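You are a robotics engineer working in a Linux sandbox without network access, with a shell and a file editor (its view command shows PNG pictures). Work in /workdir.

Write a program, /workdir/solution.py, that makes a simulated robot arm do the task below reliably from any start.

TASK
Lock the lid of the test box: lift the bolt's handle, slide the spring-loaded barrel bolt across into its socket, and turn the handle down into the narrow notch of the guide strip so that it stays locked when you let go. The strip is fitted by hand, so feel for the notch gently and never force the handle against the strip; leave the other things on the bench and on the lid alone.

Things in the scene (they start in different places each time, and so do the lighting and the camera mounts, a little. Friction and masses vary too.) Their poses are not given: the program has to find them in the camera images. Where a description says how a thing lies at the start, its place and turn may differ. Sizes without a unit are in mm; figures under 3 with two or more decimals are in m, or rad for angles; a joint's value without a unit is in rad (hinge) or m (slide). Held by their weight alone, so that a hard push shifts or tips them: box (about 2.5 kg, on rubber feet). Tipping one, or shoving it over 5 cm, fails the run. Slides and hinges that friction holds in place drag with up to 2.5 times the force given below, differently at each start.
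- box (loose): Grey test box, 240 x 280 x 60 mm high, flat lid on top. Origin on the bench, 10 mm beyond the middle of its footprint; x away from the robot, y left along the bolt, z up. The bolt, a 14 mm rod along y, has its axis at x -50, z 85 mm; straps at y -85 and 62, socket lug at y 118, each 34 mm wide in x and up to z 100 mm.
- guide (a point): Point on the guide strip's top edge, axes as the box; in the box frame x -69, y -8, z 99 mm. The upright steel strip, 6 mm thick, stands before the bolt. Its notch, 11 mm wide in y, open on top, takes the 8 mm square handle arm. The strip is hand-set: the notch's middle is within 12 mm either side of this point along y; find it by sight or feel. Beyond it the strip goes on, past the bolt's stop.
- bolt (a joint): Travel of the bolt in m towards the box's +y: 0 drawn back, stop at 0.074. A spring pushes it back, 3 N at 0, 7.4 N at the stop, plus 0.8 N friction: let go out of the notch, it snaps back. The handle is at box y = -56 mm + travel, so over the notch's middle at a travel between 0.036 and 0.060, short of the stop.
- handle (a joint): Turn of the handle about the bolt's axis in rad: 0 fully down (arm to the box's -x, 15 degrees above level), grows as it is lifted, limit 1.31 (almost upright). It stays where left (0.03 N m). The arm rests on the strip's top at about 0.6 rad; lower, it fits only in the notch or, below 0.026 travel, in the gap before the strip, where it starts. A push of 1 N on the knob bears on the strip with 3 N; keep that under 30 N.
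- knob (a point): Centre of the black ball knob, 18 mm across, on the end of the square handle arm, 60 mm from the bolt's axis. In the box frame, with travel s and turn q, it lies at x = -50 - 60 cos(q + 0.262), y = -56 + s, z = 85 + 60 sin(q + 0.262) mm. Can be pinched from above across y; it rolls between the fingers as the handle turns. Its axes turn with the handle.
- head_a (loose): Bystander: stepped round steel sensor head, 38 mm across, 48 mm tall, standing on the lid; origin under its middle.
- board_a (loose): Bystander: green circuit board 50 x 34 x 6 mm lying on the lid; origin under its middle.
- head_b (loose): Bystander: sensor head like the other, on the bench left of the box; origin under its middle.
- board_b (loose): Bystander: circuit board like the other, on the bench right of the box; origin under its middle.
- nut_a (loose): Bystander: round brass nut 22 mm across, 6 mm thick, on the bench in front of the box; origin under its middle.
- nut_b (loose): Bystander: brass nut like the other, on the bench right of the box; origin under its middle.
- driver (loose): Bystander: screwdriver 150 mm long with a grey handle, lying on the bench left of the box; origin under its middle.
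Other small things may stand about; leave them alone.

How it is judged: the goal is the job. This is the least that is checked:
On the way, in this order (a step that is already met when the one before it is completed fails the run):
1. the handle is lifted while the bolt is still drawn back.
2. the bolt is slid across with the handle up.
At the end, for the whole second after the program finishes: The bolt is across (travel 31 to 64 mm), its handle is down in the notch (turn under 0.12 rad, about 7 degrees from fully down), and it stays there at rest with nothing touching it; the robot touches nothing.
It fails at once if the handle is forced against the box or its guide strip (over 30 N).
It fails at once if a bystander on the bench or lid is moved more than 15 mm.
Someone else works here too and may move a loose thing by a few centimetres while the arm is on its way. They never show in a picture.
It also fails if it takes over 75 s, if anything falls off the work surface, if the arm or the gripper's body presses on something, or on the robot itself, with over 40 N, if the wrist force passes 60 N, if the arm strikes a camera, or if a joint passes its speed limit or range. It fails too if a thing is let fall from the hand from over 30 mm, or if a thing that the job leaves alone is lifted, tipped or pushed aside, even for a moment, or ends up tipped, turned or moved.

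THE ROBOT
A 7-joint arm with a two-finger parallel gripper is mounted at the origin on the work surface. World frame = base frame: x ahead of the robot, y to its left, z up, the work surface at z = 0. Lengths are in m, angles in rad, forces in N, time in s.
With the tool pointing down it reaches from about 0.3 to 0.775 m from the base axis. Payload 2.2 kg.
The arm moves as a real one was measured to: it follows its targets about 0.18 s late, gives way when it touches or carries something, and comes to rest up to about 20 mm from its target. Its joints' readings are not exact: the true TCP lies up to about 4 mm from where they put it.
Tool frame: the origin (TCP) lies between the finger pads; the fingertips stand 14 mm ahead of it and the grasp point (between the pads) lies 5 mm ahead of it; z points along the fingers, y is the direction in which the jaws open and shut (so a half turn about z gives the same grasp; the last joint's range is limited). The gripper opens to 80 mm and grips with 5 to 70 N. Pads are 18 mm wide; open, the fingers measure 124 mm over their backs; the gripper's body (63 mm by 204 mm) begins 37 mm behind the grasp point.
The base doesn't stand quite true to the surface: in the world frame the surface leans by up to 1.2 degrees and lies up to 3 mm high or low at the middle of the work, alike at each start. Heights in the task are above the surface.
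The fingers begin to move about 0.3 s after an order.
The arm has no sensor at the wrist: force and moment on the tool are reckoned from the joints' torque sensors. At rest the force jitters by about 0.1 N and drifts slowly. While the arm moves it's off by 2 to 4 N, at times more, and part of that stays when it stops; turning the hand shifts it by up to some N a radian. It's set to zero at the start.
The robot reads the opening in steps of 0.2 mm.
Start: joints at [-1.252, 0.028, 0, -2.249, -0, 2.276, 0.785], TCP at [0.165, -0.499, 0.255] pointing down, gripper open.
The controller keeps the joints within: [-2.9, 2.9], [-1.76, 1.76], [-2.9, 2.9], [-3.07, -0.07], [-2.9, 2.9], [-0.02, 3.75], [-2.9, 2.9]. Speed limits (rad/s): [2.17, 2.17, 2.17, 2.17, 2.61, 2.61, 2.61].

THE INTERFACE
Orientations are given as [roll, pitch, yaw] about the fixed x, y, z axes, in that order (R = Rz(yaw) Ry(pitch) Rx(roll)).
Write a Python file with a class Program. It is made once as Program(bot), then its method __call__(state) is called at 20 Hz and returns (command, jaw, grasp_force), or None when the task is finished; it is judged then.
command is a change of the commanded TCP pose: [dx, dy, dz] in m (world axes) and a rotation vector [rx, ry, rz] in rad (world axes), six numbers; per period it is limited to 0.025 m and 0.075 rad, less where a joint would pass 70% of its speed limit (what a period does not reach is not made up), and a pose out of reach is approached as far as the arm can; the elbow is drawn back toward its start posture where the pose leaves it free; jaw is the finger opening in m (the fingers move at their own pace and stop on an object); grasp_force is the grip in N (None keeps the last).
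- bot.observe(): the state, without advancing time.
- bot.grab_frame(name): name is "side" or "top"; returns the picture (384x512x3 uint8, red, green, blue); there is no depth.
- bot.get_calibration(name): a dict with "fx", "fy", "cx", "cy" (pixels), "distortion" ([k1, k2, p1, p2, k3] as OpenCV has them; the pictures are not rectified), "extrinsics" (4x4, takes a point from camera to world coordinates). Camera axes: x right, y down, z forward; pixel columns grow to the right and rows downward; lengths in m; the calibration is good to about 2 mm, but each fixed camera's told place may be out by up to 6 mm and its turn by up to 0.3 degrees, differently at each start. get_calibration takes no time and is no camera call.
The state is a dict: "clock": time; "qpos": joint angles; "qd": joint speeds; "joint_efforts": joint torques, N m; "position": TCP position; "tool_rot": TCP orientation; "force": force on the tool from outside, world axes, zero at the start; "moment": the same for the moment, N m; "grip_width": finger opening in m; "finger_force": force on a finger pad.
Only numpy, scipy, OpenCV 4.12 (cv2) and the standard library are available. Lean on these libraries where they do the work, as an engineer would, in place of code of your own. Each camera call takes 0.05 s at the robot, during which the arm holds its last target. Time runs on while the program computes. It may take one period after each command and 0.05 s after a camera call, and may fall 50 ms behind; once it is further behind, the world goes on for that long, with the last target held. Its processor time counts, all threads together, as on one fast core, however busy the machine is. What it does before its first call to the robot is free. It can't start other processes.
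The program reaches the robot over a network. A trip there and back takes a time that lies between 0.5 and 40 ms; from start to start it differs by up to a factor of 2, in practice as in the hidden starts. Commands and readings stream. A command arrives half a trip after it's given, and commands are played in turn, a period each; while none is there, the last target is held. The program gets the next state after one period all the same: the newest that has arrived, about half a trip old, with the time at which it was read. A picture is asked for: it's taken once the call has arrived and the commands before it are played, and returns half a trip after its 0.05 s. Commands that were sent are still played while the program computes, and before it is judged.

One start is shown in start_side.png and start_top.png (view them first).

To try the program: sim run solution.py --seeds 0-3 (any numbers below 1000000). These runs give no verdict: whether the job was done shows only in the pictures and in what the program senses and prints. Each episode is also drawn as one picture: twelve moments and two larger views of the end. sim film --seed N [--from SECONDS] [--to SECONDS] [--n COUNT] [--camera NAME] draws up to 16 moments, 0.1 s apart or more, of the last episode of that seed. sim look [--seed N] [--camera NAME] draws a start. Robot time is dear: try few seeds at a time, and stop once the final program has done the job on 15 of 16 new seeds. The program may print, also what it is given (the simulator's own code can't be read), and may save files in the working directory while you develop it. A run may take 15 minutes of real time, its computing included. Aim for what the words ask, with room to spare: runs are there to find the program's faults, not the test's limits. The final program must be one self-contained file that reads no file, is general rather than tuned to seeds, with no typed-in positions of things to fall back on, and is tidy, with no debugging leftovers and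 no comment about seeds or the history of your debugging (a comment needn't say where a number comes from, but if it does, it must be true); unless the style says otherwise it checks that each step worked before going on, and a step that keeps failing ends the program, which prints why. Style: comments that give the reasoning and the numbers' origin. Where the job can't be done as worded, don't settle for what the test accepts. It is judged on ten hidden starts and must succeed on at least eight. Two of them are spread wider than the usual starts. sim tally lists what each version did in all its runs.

View /workdir/start_side.png

View /workdir/start_top.png

```bash
cd /workdir; ls -la; sim --help; sim run --help; sim look --help; sim film --help; nproc; python3 -V
```

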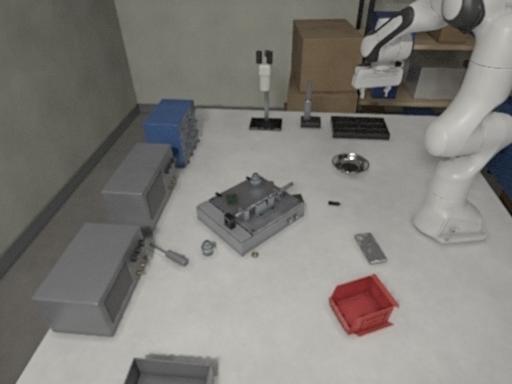

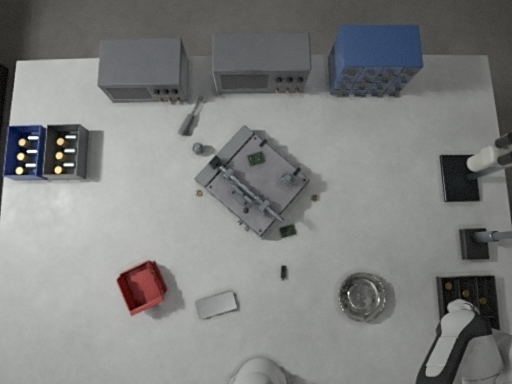

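```text
total 476
drwxr-xr-x  3 agent agent   4096 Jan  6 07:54 .
drwxr-xr-x 23 root  root    4096 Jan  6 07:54 ..
drwxr-xr-x  2 agent agent   4096 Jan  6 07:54 pics
-rw-r--r--  1 agent agent 234038 Jan  1  1970 start_side.png
-rw-r--r--  1 agent agent 237504 Jan  1  1970 start_top.png
usage: sim [-h] {run,look,film,tally} ...

positional arguments:
  {run,look,film,tally}

options:
  -h, --help            show this help message and exit
usage: sim run [-h] [--seeds SEEDS] [--film] program

positional arguments:
  program

options:
  -h, --help     show this help message and exit
  --seeds SEEDS
  --film
usage: sim look [-h] [--seed SEED] [--camera CAMERA]

options:
  -h, --help       show this help message and exit
  --seed SEED
  --camera CAMERA
usage: sim film [-h] [--seed SEED] [--from START] [--to STOP] [--n N]
                [--camera CAMERA]

options:
  -h, --help       show this help message and exit
  --seed SEED
  --from START
  --to STOP
  --n N
  --camera CAMERA
4
Python 3.13.15
```

```bash
cd /workdir; python3 -c "
import cv2,numpy as np
a=cv2.imread('start_top.png')[110:250,180:330];b=cv2.imread('start_side.png')[140:280,180:330]
cv2.imwrite('z.png',np.hstack([cv2.resize(x,None,fx=6,fy=6,interpolation=cv2.INTER_CUBIC) for x in (a,b)]))"; sim look --seed 1; sim look --seed 2 --camera top; ls pics; sim tally
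```

View /workdir/z.png

```text
picture: /workdir/pics/look_1.png
picture: /workdir/pics/look_2.png
look_1.png
look_2.png
no runs yet
```

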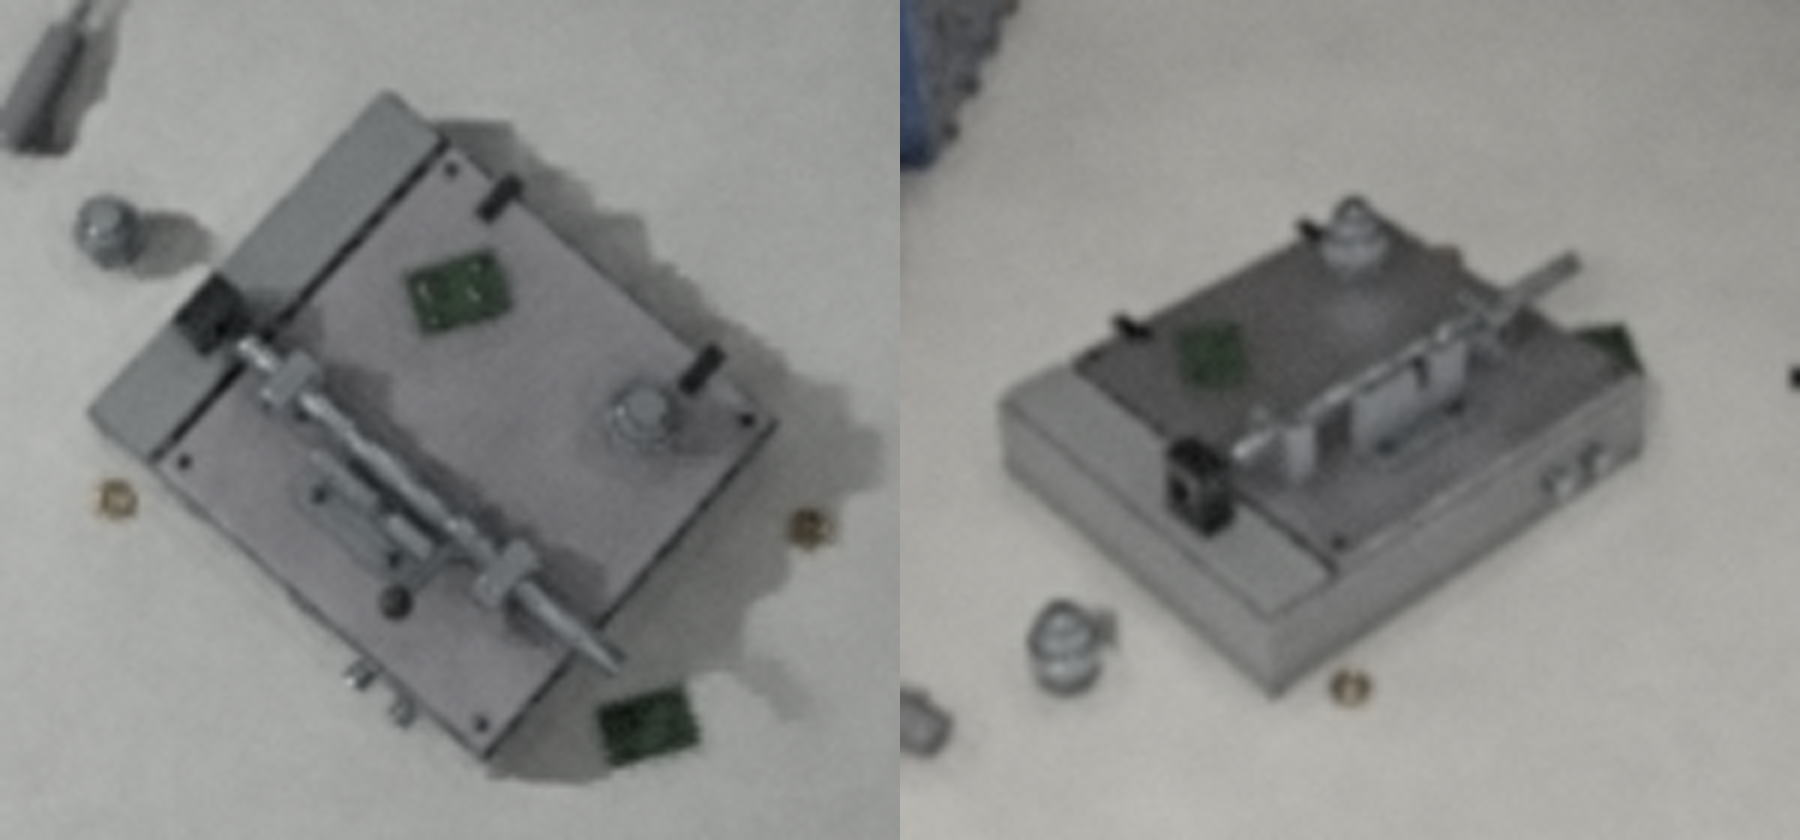

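View /workdir/pics/look_1.png

View /workdir/pics/look_2.png

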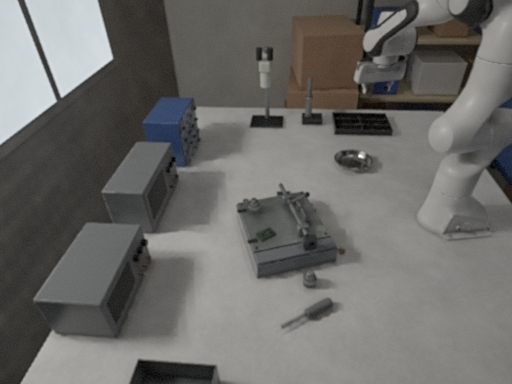

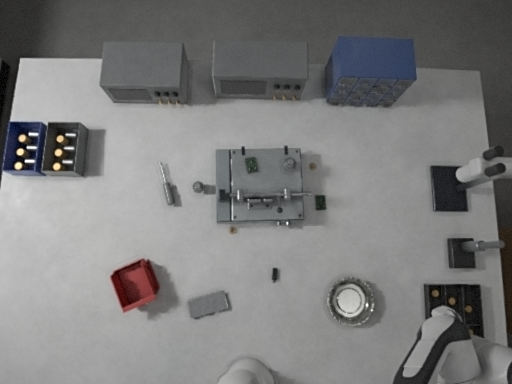

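```bash
cd /workdir; mkdir -p data; cat > cap.py <<'E'
import numpy as np, pickle, os, glob
class Program:
    def __init__(s,bot): s.bot=bot
    def __call__(s,st):
        b=s.bot
        d={'st':st}
        for c in('top','side'):
            d[c]=[b.grab_frame(c) for _ in range(4)]
            d[c+'_cal']=b.get_calibration(c)
        n=len(glob.glob('/workdir/data/cap*.pkl'))
        fn='/workdir/data/cap%03d_%d.pkl'%(n,abs(hash(d['top'][0].tobytes()))%1000)
        pickle.dump(d,open(fn,'wb'))
        print(fn, b.observe()['clock'])
        if n==0: print(st,d['top_cal'],d['side_cal'])
        return None
E
time sim run cap.py --seeds 0-11; ls data pics
```

```text
seed 0: ran (1.76 s)
  peaks (forces smoothed over 0.04 s; joint_speed as a share of its limit): {'wrist_N': 0.04, 'joint_speed': 0.0}
  printed:
    /workdir/data/cap002_127.pkl 0.4583
seed 1: ran (1.75 s)
  peaks (forces smoothed over 0.04 s; joint_speed as a share of its limit): {'wrist_N': 0.04, 'joint_speed': 0.0}
  printed:
    /workdir/data/cap000_96.pkl 0.45
    {'clock': 0.0, 'qpos': array([-1.25209943e+00,  2.76288299e-02,  1.00558446e-04, -2.25259059e+00,
            6.39049515e-07,  2.27659819e+00,  7.85398830e-01]), 'qd': array([-0.00204056, -0.00017043,  0.0022982 ,  0.00154477,  0.00109884,
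            0.00194166,  0.00126668]), 'joint_efforts': array([  0.13338377, -29.34371993,   0.16055115,  21.5266484 ,
             0.47987116,   2.44380662,   0.02946933]), 'position': array([ 0.16409336, -0.4971684 ,  0.25314273]), 'tool_rot': array([-3.1415894 ,  0.00362122, -1.25200114]), 'force': array([0., 0., 0.]), 'moment': array([ 0.00360847, -0.00825602,  0.00244263]), 'finger_force': 0.0, 'grip_width': 0.08058499999999999} {'fx': 376.7411812511187, 'fy': 376.7411812511187, 'cx': 252.30446430956718, 'cy': 187.63396039411654, 'distortion': array([-0.05759858,  0.        ,  0.        ,  0.        ,  0.        ]), 'extrinsics': array([[-0.04239822, -0.98065705,  0.19108672,  0.36661474],
           [-0.99904782,  0.0435827 ,  0.00199821,  0.00694846],
           [-0.01028763, -0.19082005, -0.98157112,  1.2385821 ],
           [ 0.        ,  0.        ,  0.        ,  1.        ]])} {'fx': 355.64179124018494, 'fy': 355.64179124018494, 'cx': 259.6699846566878, 'cy': 192.21521738301115, 'distortion': array([-0.00431011,  0.        ,  0.        ,  0.        ,  0.        ]), 'extrinsics': array([[-0.99628318, -0.0429146 ,  0.07468708,  0.5060895 ],
           [-0.085314  ,  0.61127491, -0.78680653,  0.91748013],
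           [-0.01188885, -0.79025396, -0.61266413,  0.80167391],
           [ 0.        ,  0.        ,  0.        ,  1.        ]])}
seed 2: ran (1.77 s)
  peaks (forces smoothed over 0.04 s; joint_speed as a share of its limit): {'wrist_N': 0.04, 'joint_speed': 0.0}
  printed:
    /workdir/data/cap001_892.pkl 0.475
seed 3: ran (1.75 s)
  peaks (forces smoothed over 0.04 s; joint_speed as a share of its limit): {'wrist_N': 0.04, 'joint_speed': 0.0}
  printed:
    /workdir/data/cap003_3.pkl 0.45
seed 4: ran (1.75 s)
  peaks (forces smoothed over 0.04 s; joint_speed as a share of its limit): {'wrist_N': 0.04, 'joint_speed': 0.0}
  printed:
    /workdir/data/cap004_225.pkl 0.45
seed 5: ran (1.76 s)
  peaks (forces smoothed over 0.04 s; joint_speed as a share of its limit): {'wrist_N': 0.04, 'joint_speed': 0.0}
  printed:
    /workdir/data/cap005_831.pkl 0.4583
seed 6: ran (1.77 s)
  peaks (forces smoothed over 0.04 s; joint_speed as a share of its limit): {'wrist_N': 0.04, 'joint_speed': 0.0}
  printed:
    /workdir/data/cap007_460.pkl 0.4667
seed 7: ran (1.76 s)
  peaks (forces smoothed over 0.04 s; joint_speed as a share of its limit): {'wrist_N': 0.04, 'joint_speed': 0.0}
  printed:
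    /workdir/data/cap006_5.pkl 0.4583
seed 8: ran (1.76 s)
  peaks (forces smoothed over 0.04 s; joint_speed as a share of its limit): {'wrist_N': 0.04, 'joint_speed': 0.0}
  printed:
    /workdir/data/cap009_211.pkl 0.4583
seed 9: ran (1.75 s)
  peaks (forces smoothed over 0.04 s; joint_speed as a share of its limit): {'wrist_N': 0.04, 'joint_speed': 0.0}
  printed:
    /workdir/data/cap008_25.pkl 0.45
seed 10: ran (1.78 s)
  peaks (forces smoothed over 0.04 s; joint_speed as a share of its limit): {'wrist_N': 0.04, 'joint_speed': 0.0}
  printed:
    /workdir/data/cap010_775.pkl 0.4833
seed 11: ran (1.77 s)
  peaks (forces smoothed over 0.04 s; joint_speed as a share of its limit): {'wrist_N': 0.04, 'joint_speed': 0.0}
  printed:
    /workdir/data/cap011_696.pkl 0.4667
12 run
data:
cap000_96.pkl
cap001_892.pkl
cap002_127.pkl
cap003_3.pkl
cap004_225.pkl
cap005_831.pkl
cap006_5.pkl
cap007_460.pkl
cap008_25.pkl
cap009_211.pkl
cap010_775.pkl
cap011_696.pkl

pics:
look_1.png
look_2.png

real	0m18.666s
user	0m0.027s
sys	0m0.008s
```

```bash
cd /workdir; cat > v0.py <<'E'
import pickle,glob,cv2,numpy as np
def proj(cal,P):
    T=np.linalg.inv(cal['extrinsics']);p=P@T[:3,:3].T+T[:3,3];x=p[...,:2]/p[...,2:];r=(x**2).sum(-1,keepdims=True)
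    x=x*(1+cal['distortion'][0]*r);return (x*[cal['fx'],cal['fy']]+[cal['cx'],cal['cy']]).astype(np.float32)
if __name__=='__main__':
  out=[];o2=[]
  for f in sorted(glob.glob('data/cap*')):
    d=pickle.load(open(f,'rb'));im=np.mean(d['top'],0)
    print(f,np.std(np.array(d['top'],float),0,ddof=1).mean(),d['top_cal']['extrinsics'][:3,3].round(3),d['top_cal']['fx'],d['top_cal']['distortion'],d['side_cal']['extrinsics'][:3,3].round(3))
    X,Y=np.meshgrid(.85-np.arange(480)*.00125,.3-np.arange(480)*.00125,indexing='ij')
    m=proj(d['top_cal'],np.dstack([X,Y,X*0+.06]))
    out.append(cv2.remap(im.astype(np.float32),m,None,cv2.INTER_CUBIC).clip(0,255).astype(np.uint8)[...,::-1])
    o2.append(cv2.resize(np.mean(d['side'],0)[140:300,180:340].astype(np.uint8),None,fx=3,fy=3,interpolation=cv2.INTER_CUBIC)[...,::-1])
  cv2.imwrite('z.png',np.vstack([np.hstack(out[i:i+4]) for i in(0,4,8)]))
  cv2.imwrite('z2.png',np.vstack([np.hstack(o2[i:i+4]) for i in(0,4,8)]))
E
python3 v0.py
```

View /workdir/z.png

View /workdir/z2.png

```text
data/cap000_96.pkl 1.367622430283092 [0.367 0.007 1.239] 376.7411812511187 [-0.05759858  0.          0.          0.          0.        ] [0.506 0.917 0.802]
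data/cap001_892.pkl 1.3496912100746639 [0.378 0.023 1.245] 376.7411812511187 [-0.05759858  0.          0.          0.          0.        ] [0.503 0.92  0.824]
data/cap002_127.pkl 1.2806258852600674 [ 0.385 -0.003  1.217] 376.7411812511187 [-0.05759858  0.          0.          0.          0.        ] [0.507 0.903 0.786]
data/cap003_3.pkl 1.3393957914809005 [0.392 0.007 1.244] 376.7411812511187 [-0.05759858  0.          0.          0.          0.        ] [0.486 0.927 0.787]
data/cap004_225.pkl 1.325401448715756 [ 0.369 -0.005  1.24 ] 376.7411812511187 [-0.05759858  0.          0.          0.          0.        ] [0.521 0.889 0.816]
data/cap005_831.pkl 1.3608722177926882 [0.378 0.018 1.228] 376.7411812511187 [-0.05759858  0.          0.          0.          0.        ] [0.488 0.915 0.806]
data/cap006_5.pkl 1.3245973833114195 [ 0.366 -0.002  1.221] 376.7411812511187 [-0.05759858  0.          0.          0.          0.        ] [0.489 0.899 0.806]
data/cap007_460.pkl 1.4270984399593831 [ 0.405 -0.008  1.23 ] 376.7411812511187 [-0.05759858  0.          0.          0.          0.        ] [0.507 0.905 0.8  ]
data/cap008_25.pkl 1.3014405215982714 [0.378 0.007 1.243] 376.7411812511187 [-0.05759858  0.          0.          0.          0.        ] [0.52  0.919 0.809]
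data/cap009_211.pkl 1.4629825145000561 [0.398 0.015 1.235] 376.7411812511187 [-0.05759858  0.          0.          0.          0.        ] [0.521 0.905 0.826]
data/cap010_775.pkl 1.3566868601303754 [ 4.040e-01 -1.000e-03  1.247e+00] 376.7411812511187 [-0.05759858  0.          0.          0.          0.        ] [0.522 0.923 0.824]
data/cap011_696.pkl 1.3948134034600177 [ 3.750e-01 -1.000e-03  1.248e+00] 376.7411812511187 [-0.05759858  0.          0.          0.          0.        ] [0.514 0.901 0.829]
```

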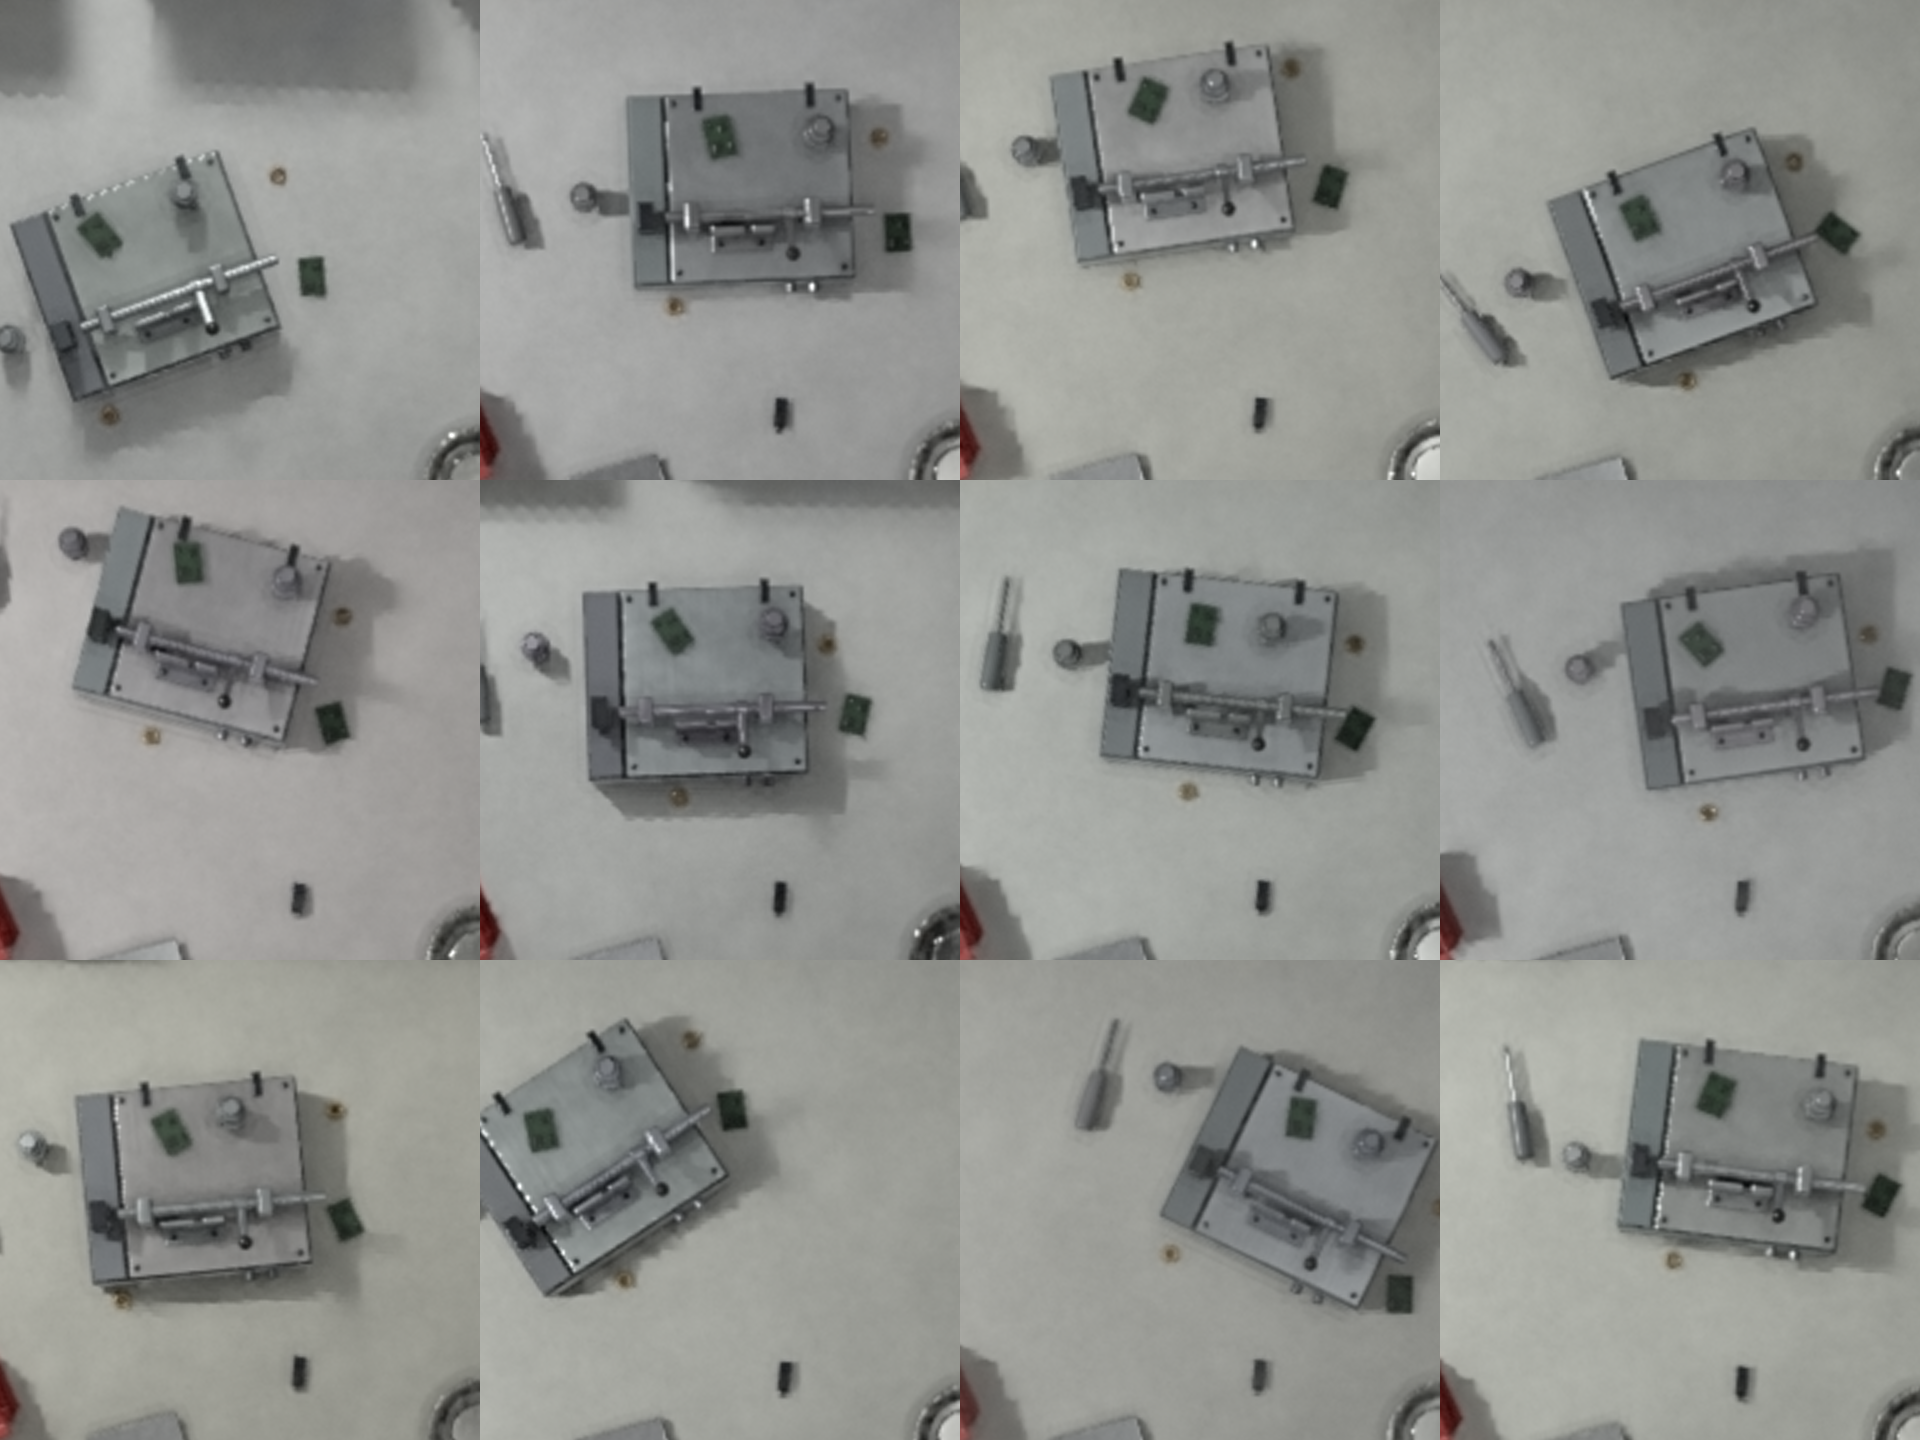

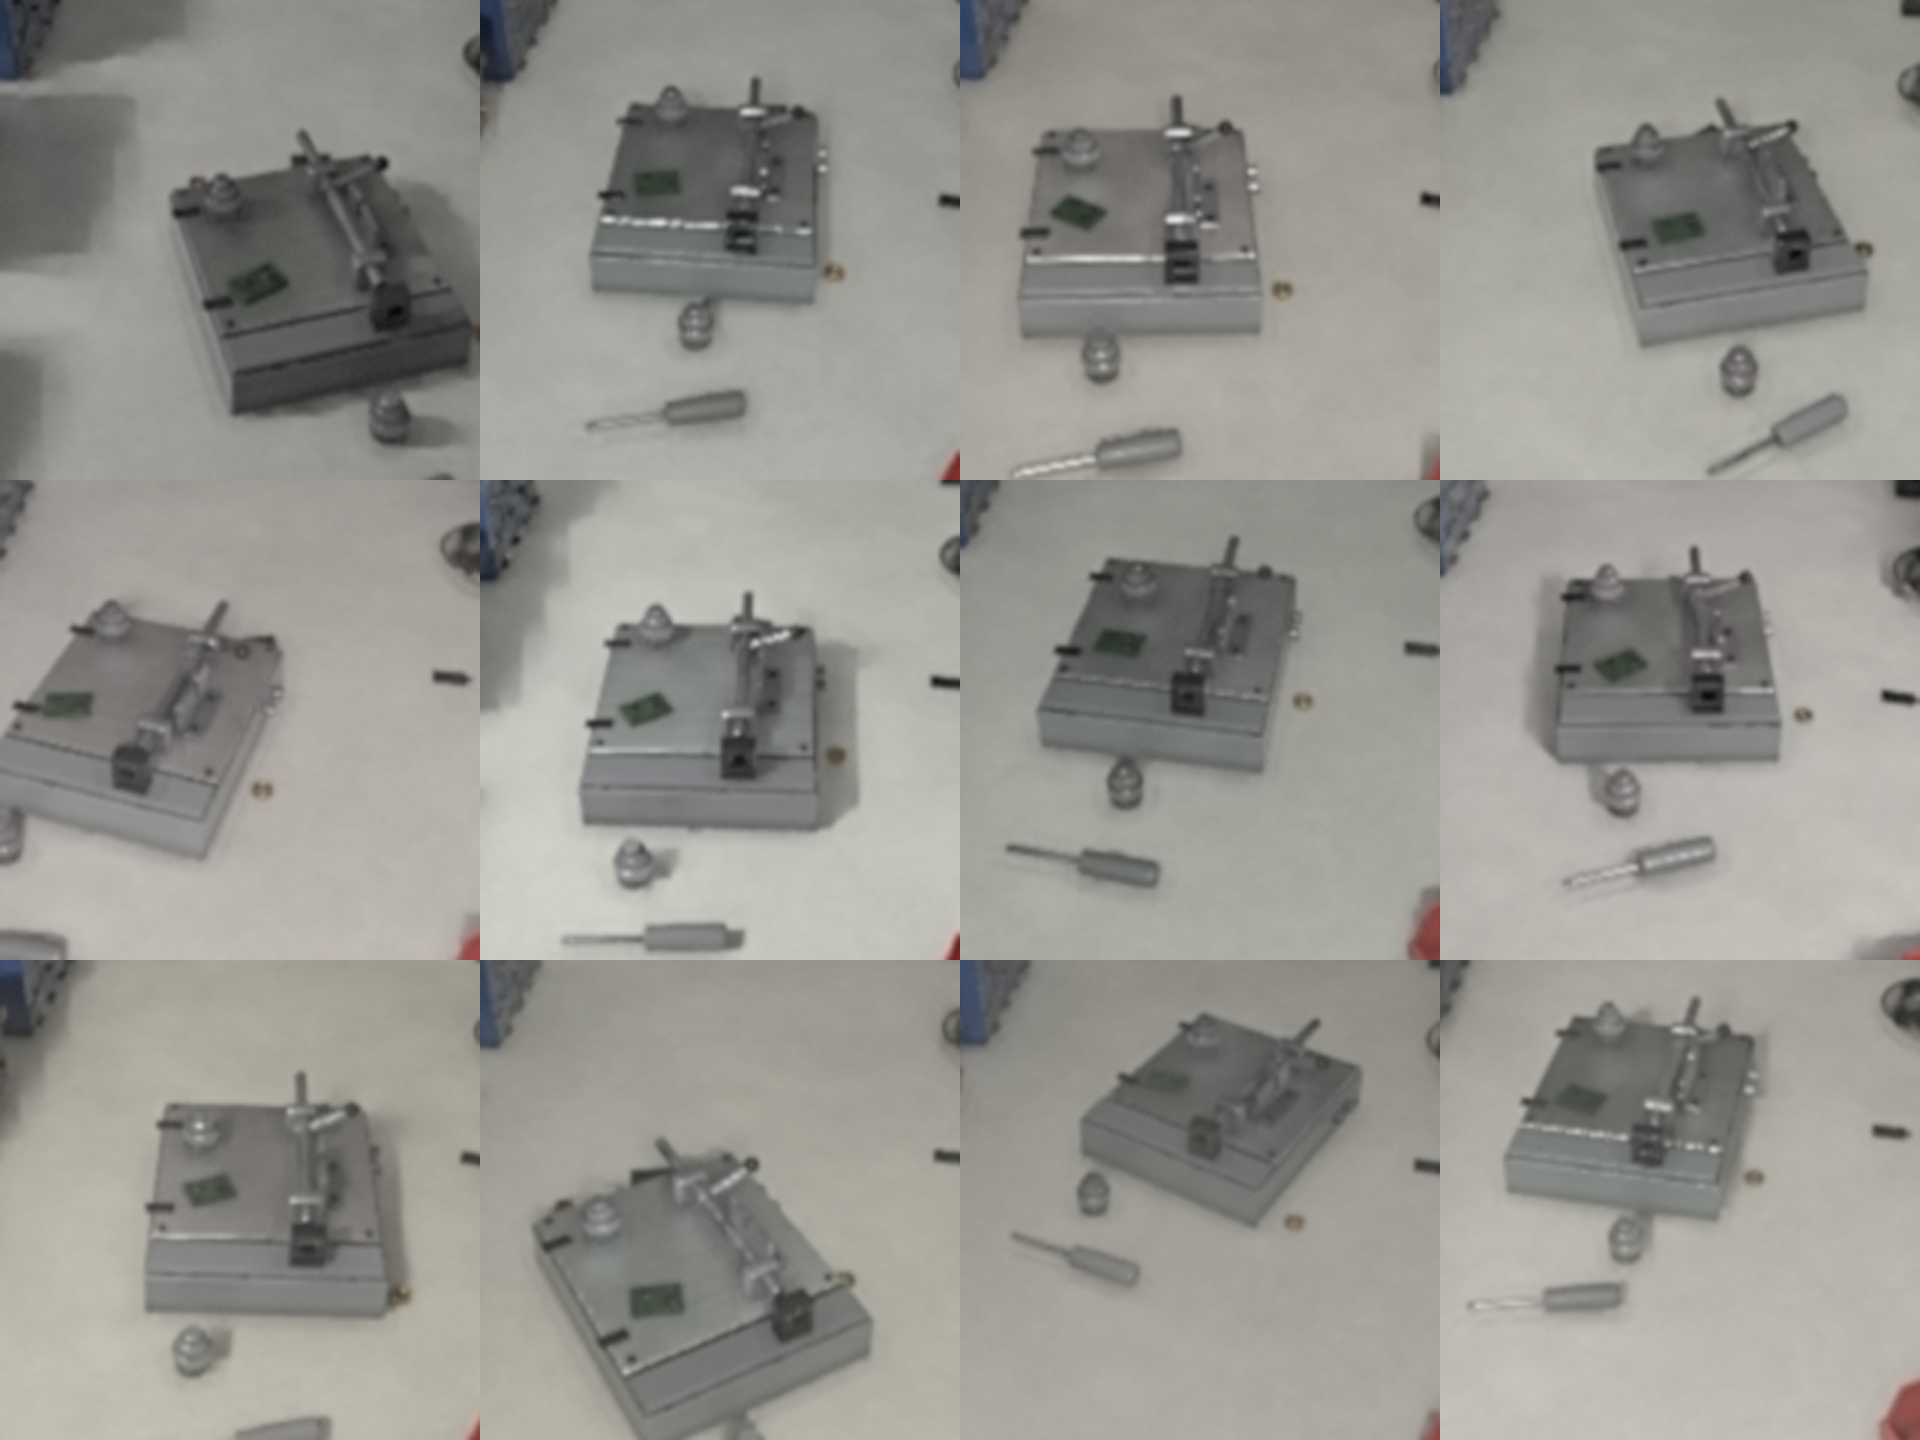

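```bash
cd /workdir; cat > v1.py <<'E'
from v0 import *
from scipy.optimize import least_squares
import time
fs=sorted(glob.glob('data/cap*'));D=[pickle.load(open(f,'rb')) for f in fs]
M=np.array([[98,82,61],[98,-123,61],[-113,82,61],[-113,-123,61],[103,50,64],[103,-90,64],[-50,118,100],[-108,-56,100.5]])/1e3
def W(p,P):
    c,s=np.cos(p[2]),np.sin(p[2]);return P@np.array([[c,s,0],[-s,c,0],[0,0,1]])+[p[0],p[1],0]
def dark(im,k=9):
    g=np.log(im.astype(np.float32).max(2)+5);return cv2.morphologyEx(g,cv2.MORPH_BLACKHAT,cv2.getStructuringElement(cv2.MORPH_ELLIPSE,(k,k)))
from scipy.ndimage import map_coordinates
from scipy.optimize import minimize
outs=[];poses=[]
for d in D:
    im=np.mean(d['top'],0);b=cv2.GaussianBlur(dark(im),(0,0),1.0);cal=d['top_cal']
    X,Y=np.meshgrid(np.arange(.3,.8,.003),np.arange(-.35,.35,.003),indexing='ij');best=(0,)
    bb=np.sqrt(np.minimum(b,.3))
    for yaw in np.arange(-1.2,1.2,.03):
        sc=0
        for m in W([0,0,yaw],M): sc=sc+cv2.remap(bb,proj(cal,np.dstack([X+m[0],Y+m[1],X*0+m[2]])),None,cv2.INTER_LINEAR)
        i=np.unravel_index(sc.argmax(),sc.shape)
        if sc[i]>best[0]:best=(sc[i],X[i],Y[i],yaw)
    f=lambda p:-map_coordinates(np.sqrt(b),proj(cal,W(p,M[:6])).T[::-1].astype(float),order=1).sum()
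    p=minimize(f,best[1:],method='Nelder-Mead',options=dict(initial_simplex=np.array(best[1:])+np.vstack([np.zeros(3),np.diag([.002,.002,.01])]))).x
    print(best[0],p);poses.append(p)
    x,y=np.meshgrid(.14-np.arange(600)*.0005,.17-np.arange(720)*.0005,indexing='ij')
    outs.append(cv2.remap(im.astype(np.float32),proj(cal,W(p,np.dstack([x,y,x*0+.061]))),None,cv2.INTER_CUBIC)[...,::-1])
np.save('poses.npy',poses)
cv2.imwrite('z.png',cv2.resize(np.mean(outs,0)*1.4,None,fx=2,fy=2))
o=[cv2.resize(x[330:570,180:540]*1.4,None,fx=1.33,fy=1.33) for x in outs]
cv2.imwrite('z2.png',np.vstack([np.hstack(o[i:i+4]) for i in(0,4,8)]))
E
python3 v1.py
```

View /workdir/z.png

View /workdir/z2.png

```text
3.8082154 [0.51433117 0.12067596 0.34735025]
4.20253 [ 0.6246405  -0.02721325  0.04539964]
3.9275405 [0.66931456 0.03523739 0.14912366]
3.8997064 [ 0.5431892  -0.0005991   0.34622782]
3.9468312 [ 0.67851639  0.04581627 -0.25114652]
4.017494 [0.60652614 0.03098994 0.03089777]
3.894906 [ 0.61762634 -0.0249875  -0.10254901]
3.7768495 [ 0.60771227 -0.07861517  0.14566968]
4.0616918 [0.58558089 0.05904666 0.09558189]
4.156549 [0.61343788 0.17354865 0.57927567]
3.6504629 [ 0.58546245 -0.12833451 -0.45073235]
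3.886642 [ 0.6272756  -0.07468632 -0.11636143]
[ WARN:0@18.185] global loadsave.cpp:1063 imwrite_ Unsupported depth image for selected encoder is fallbacked to CV_8U.
```

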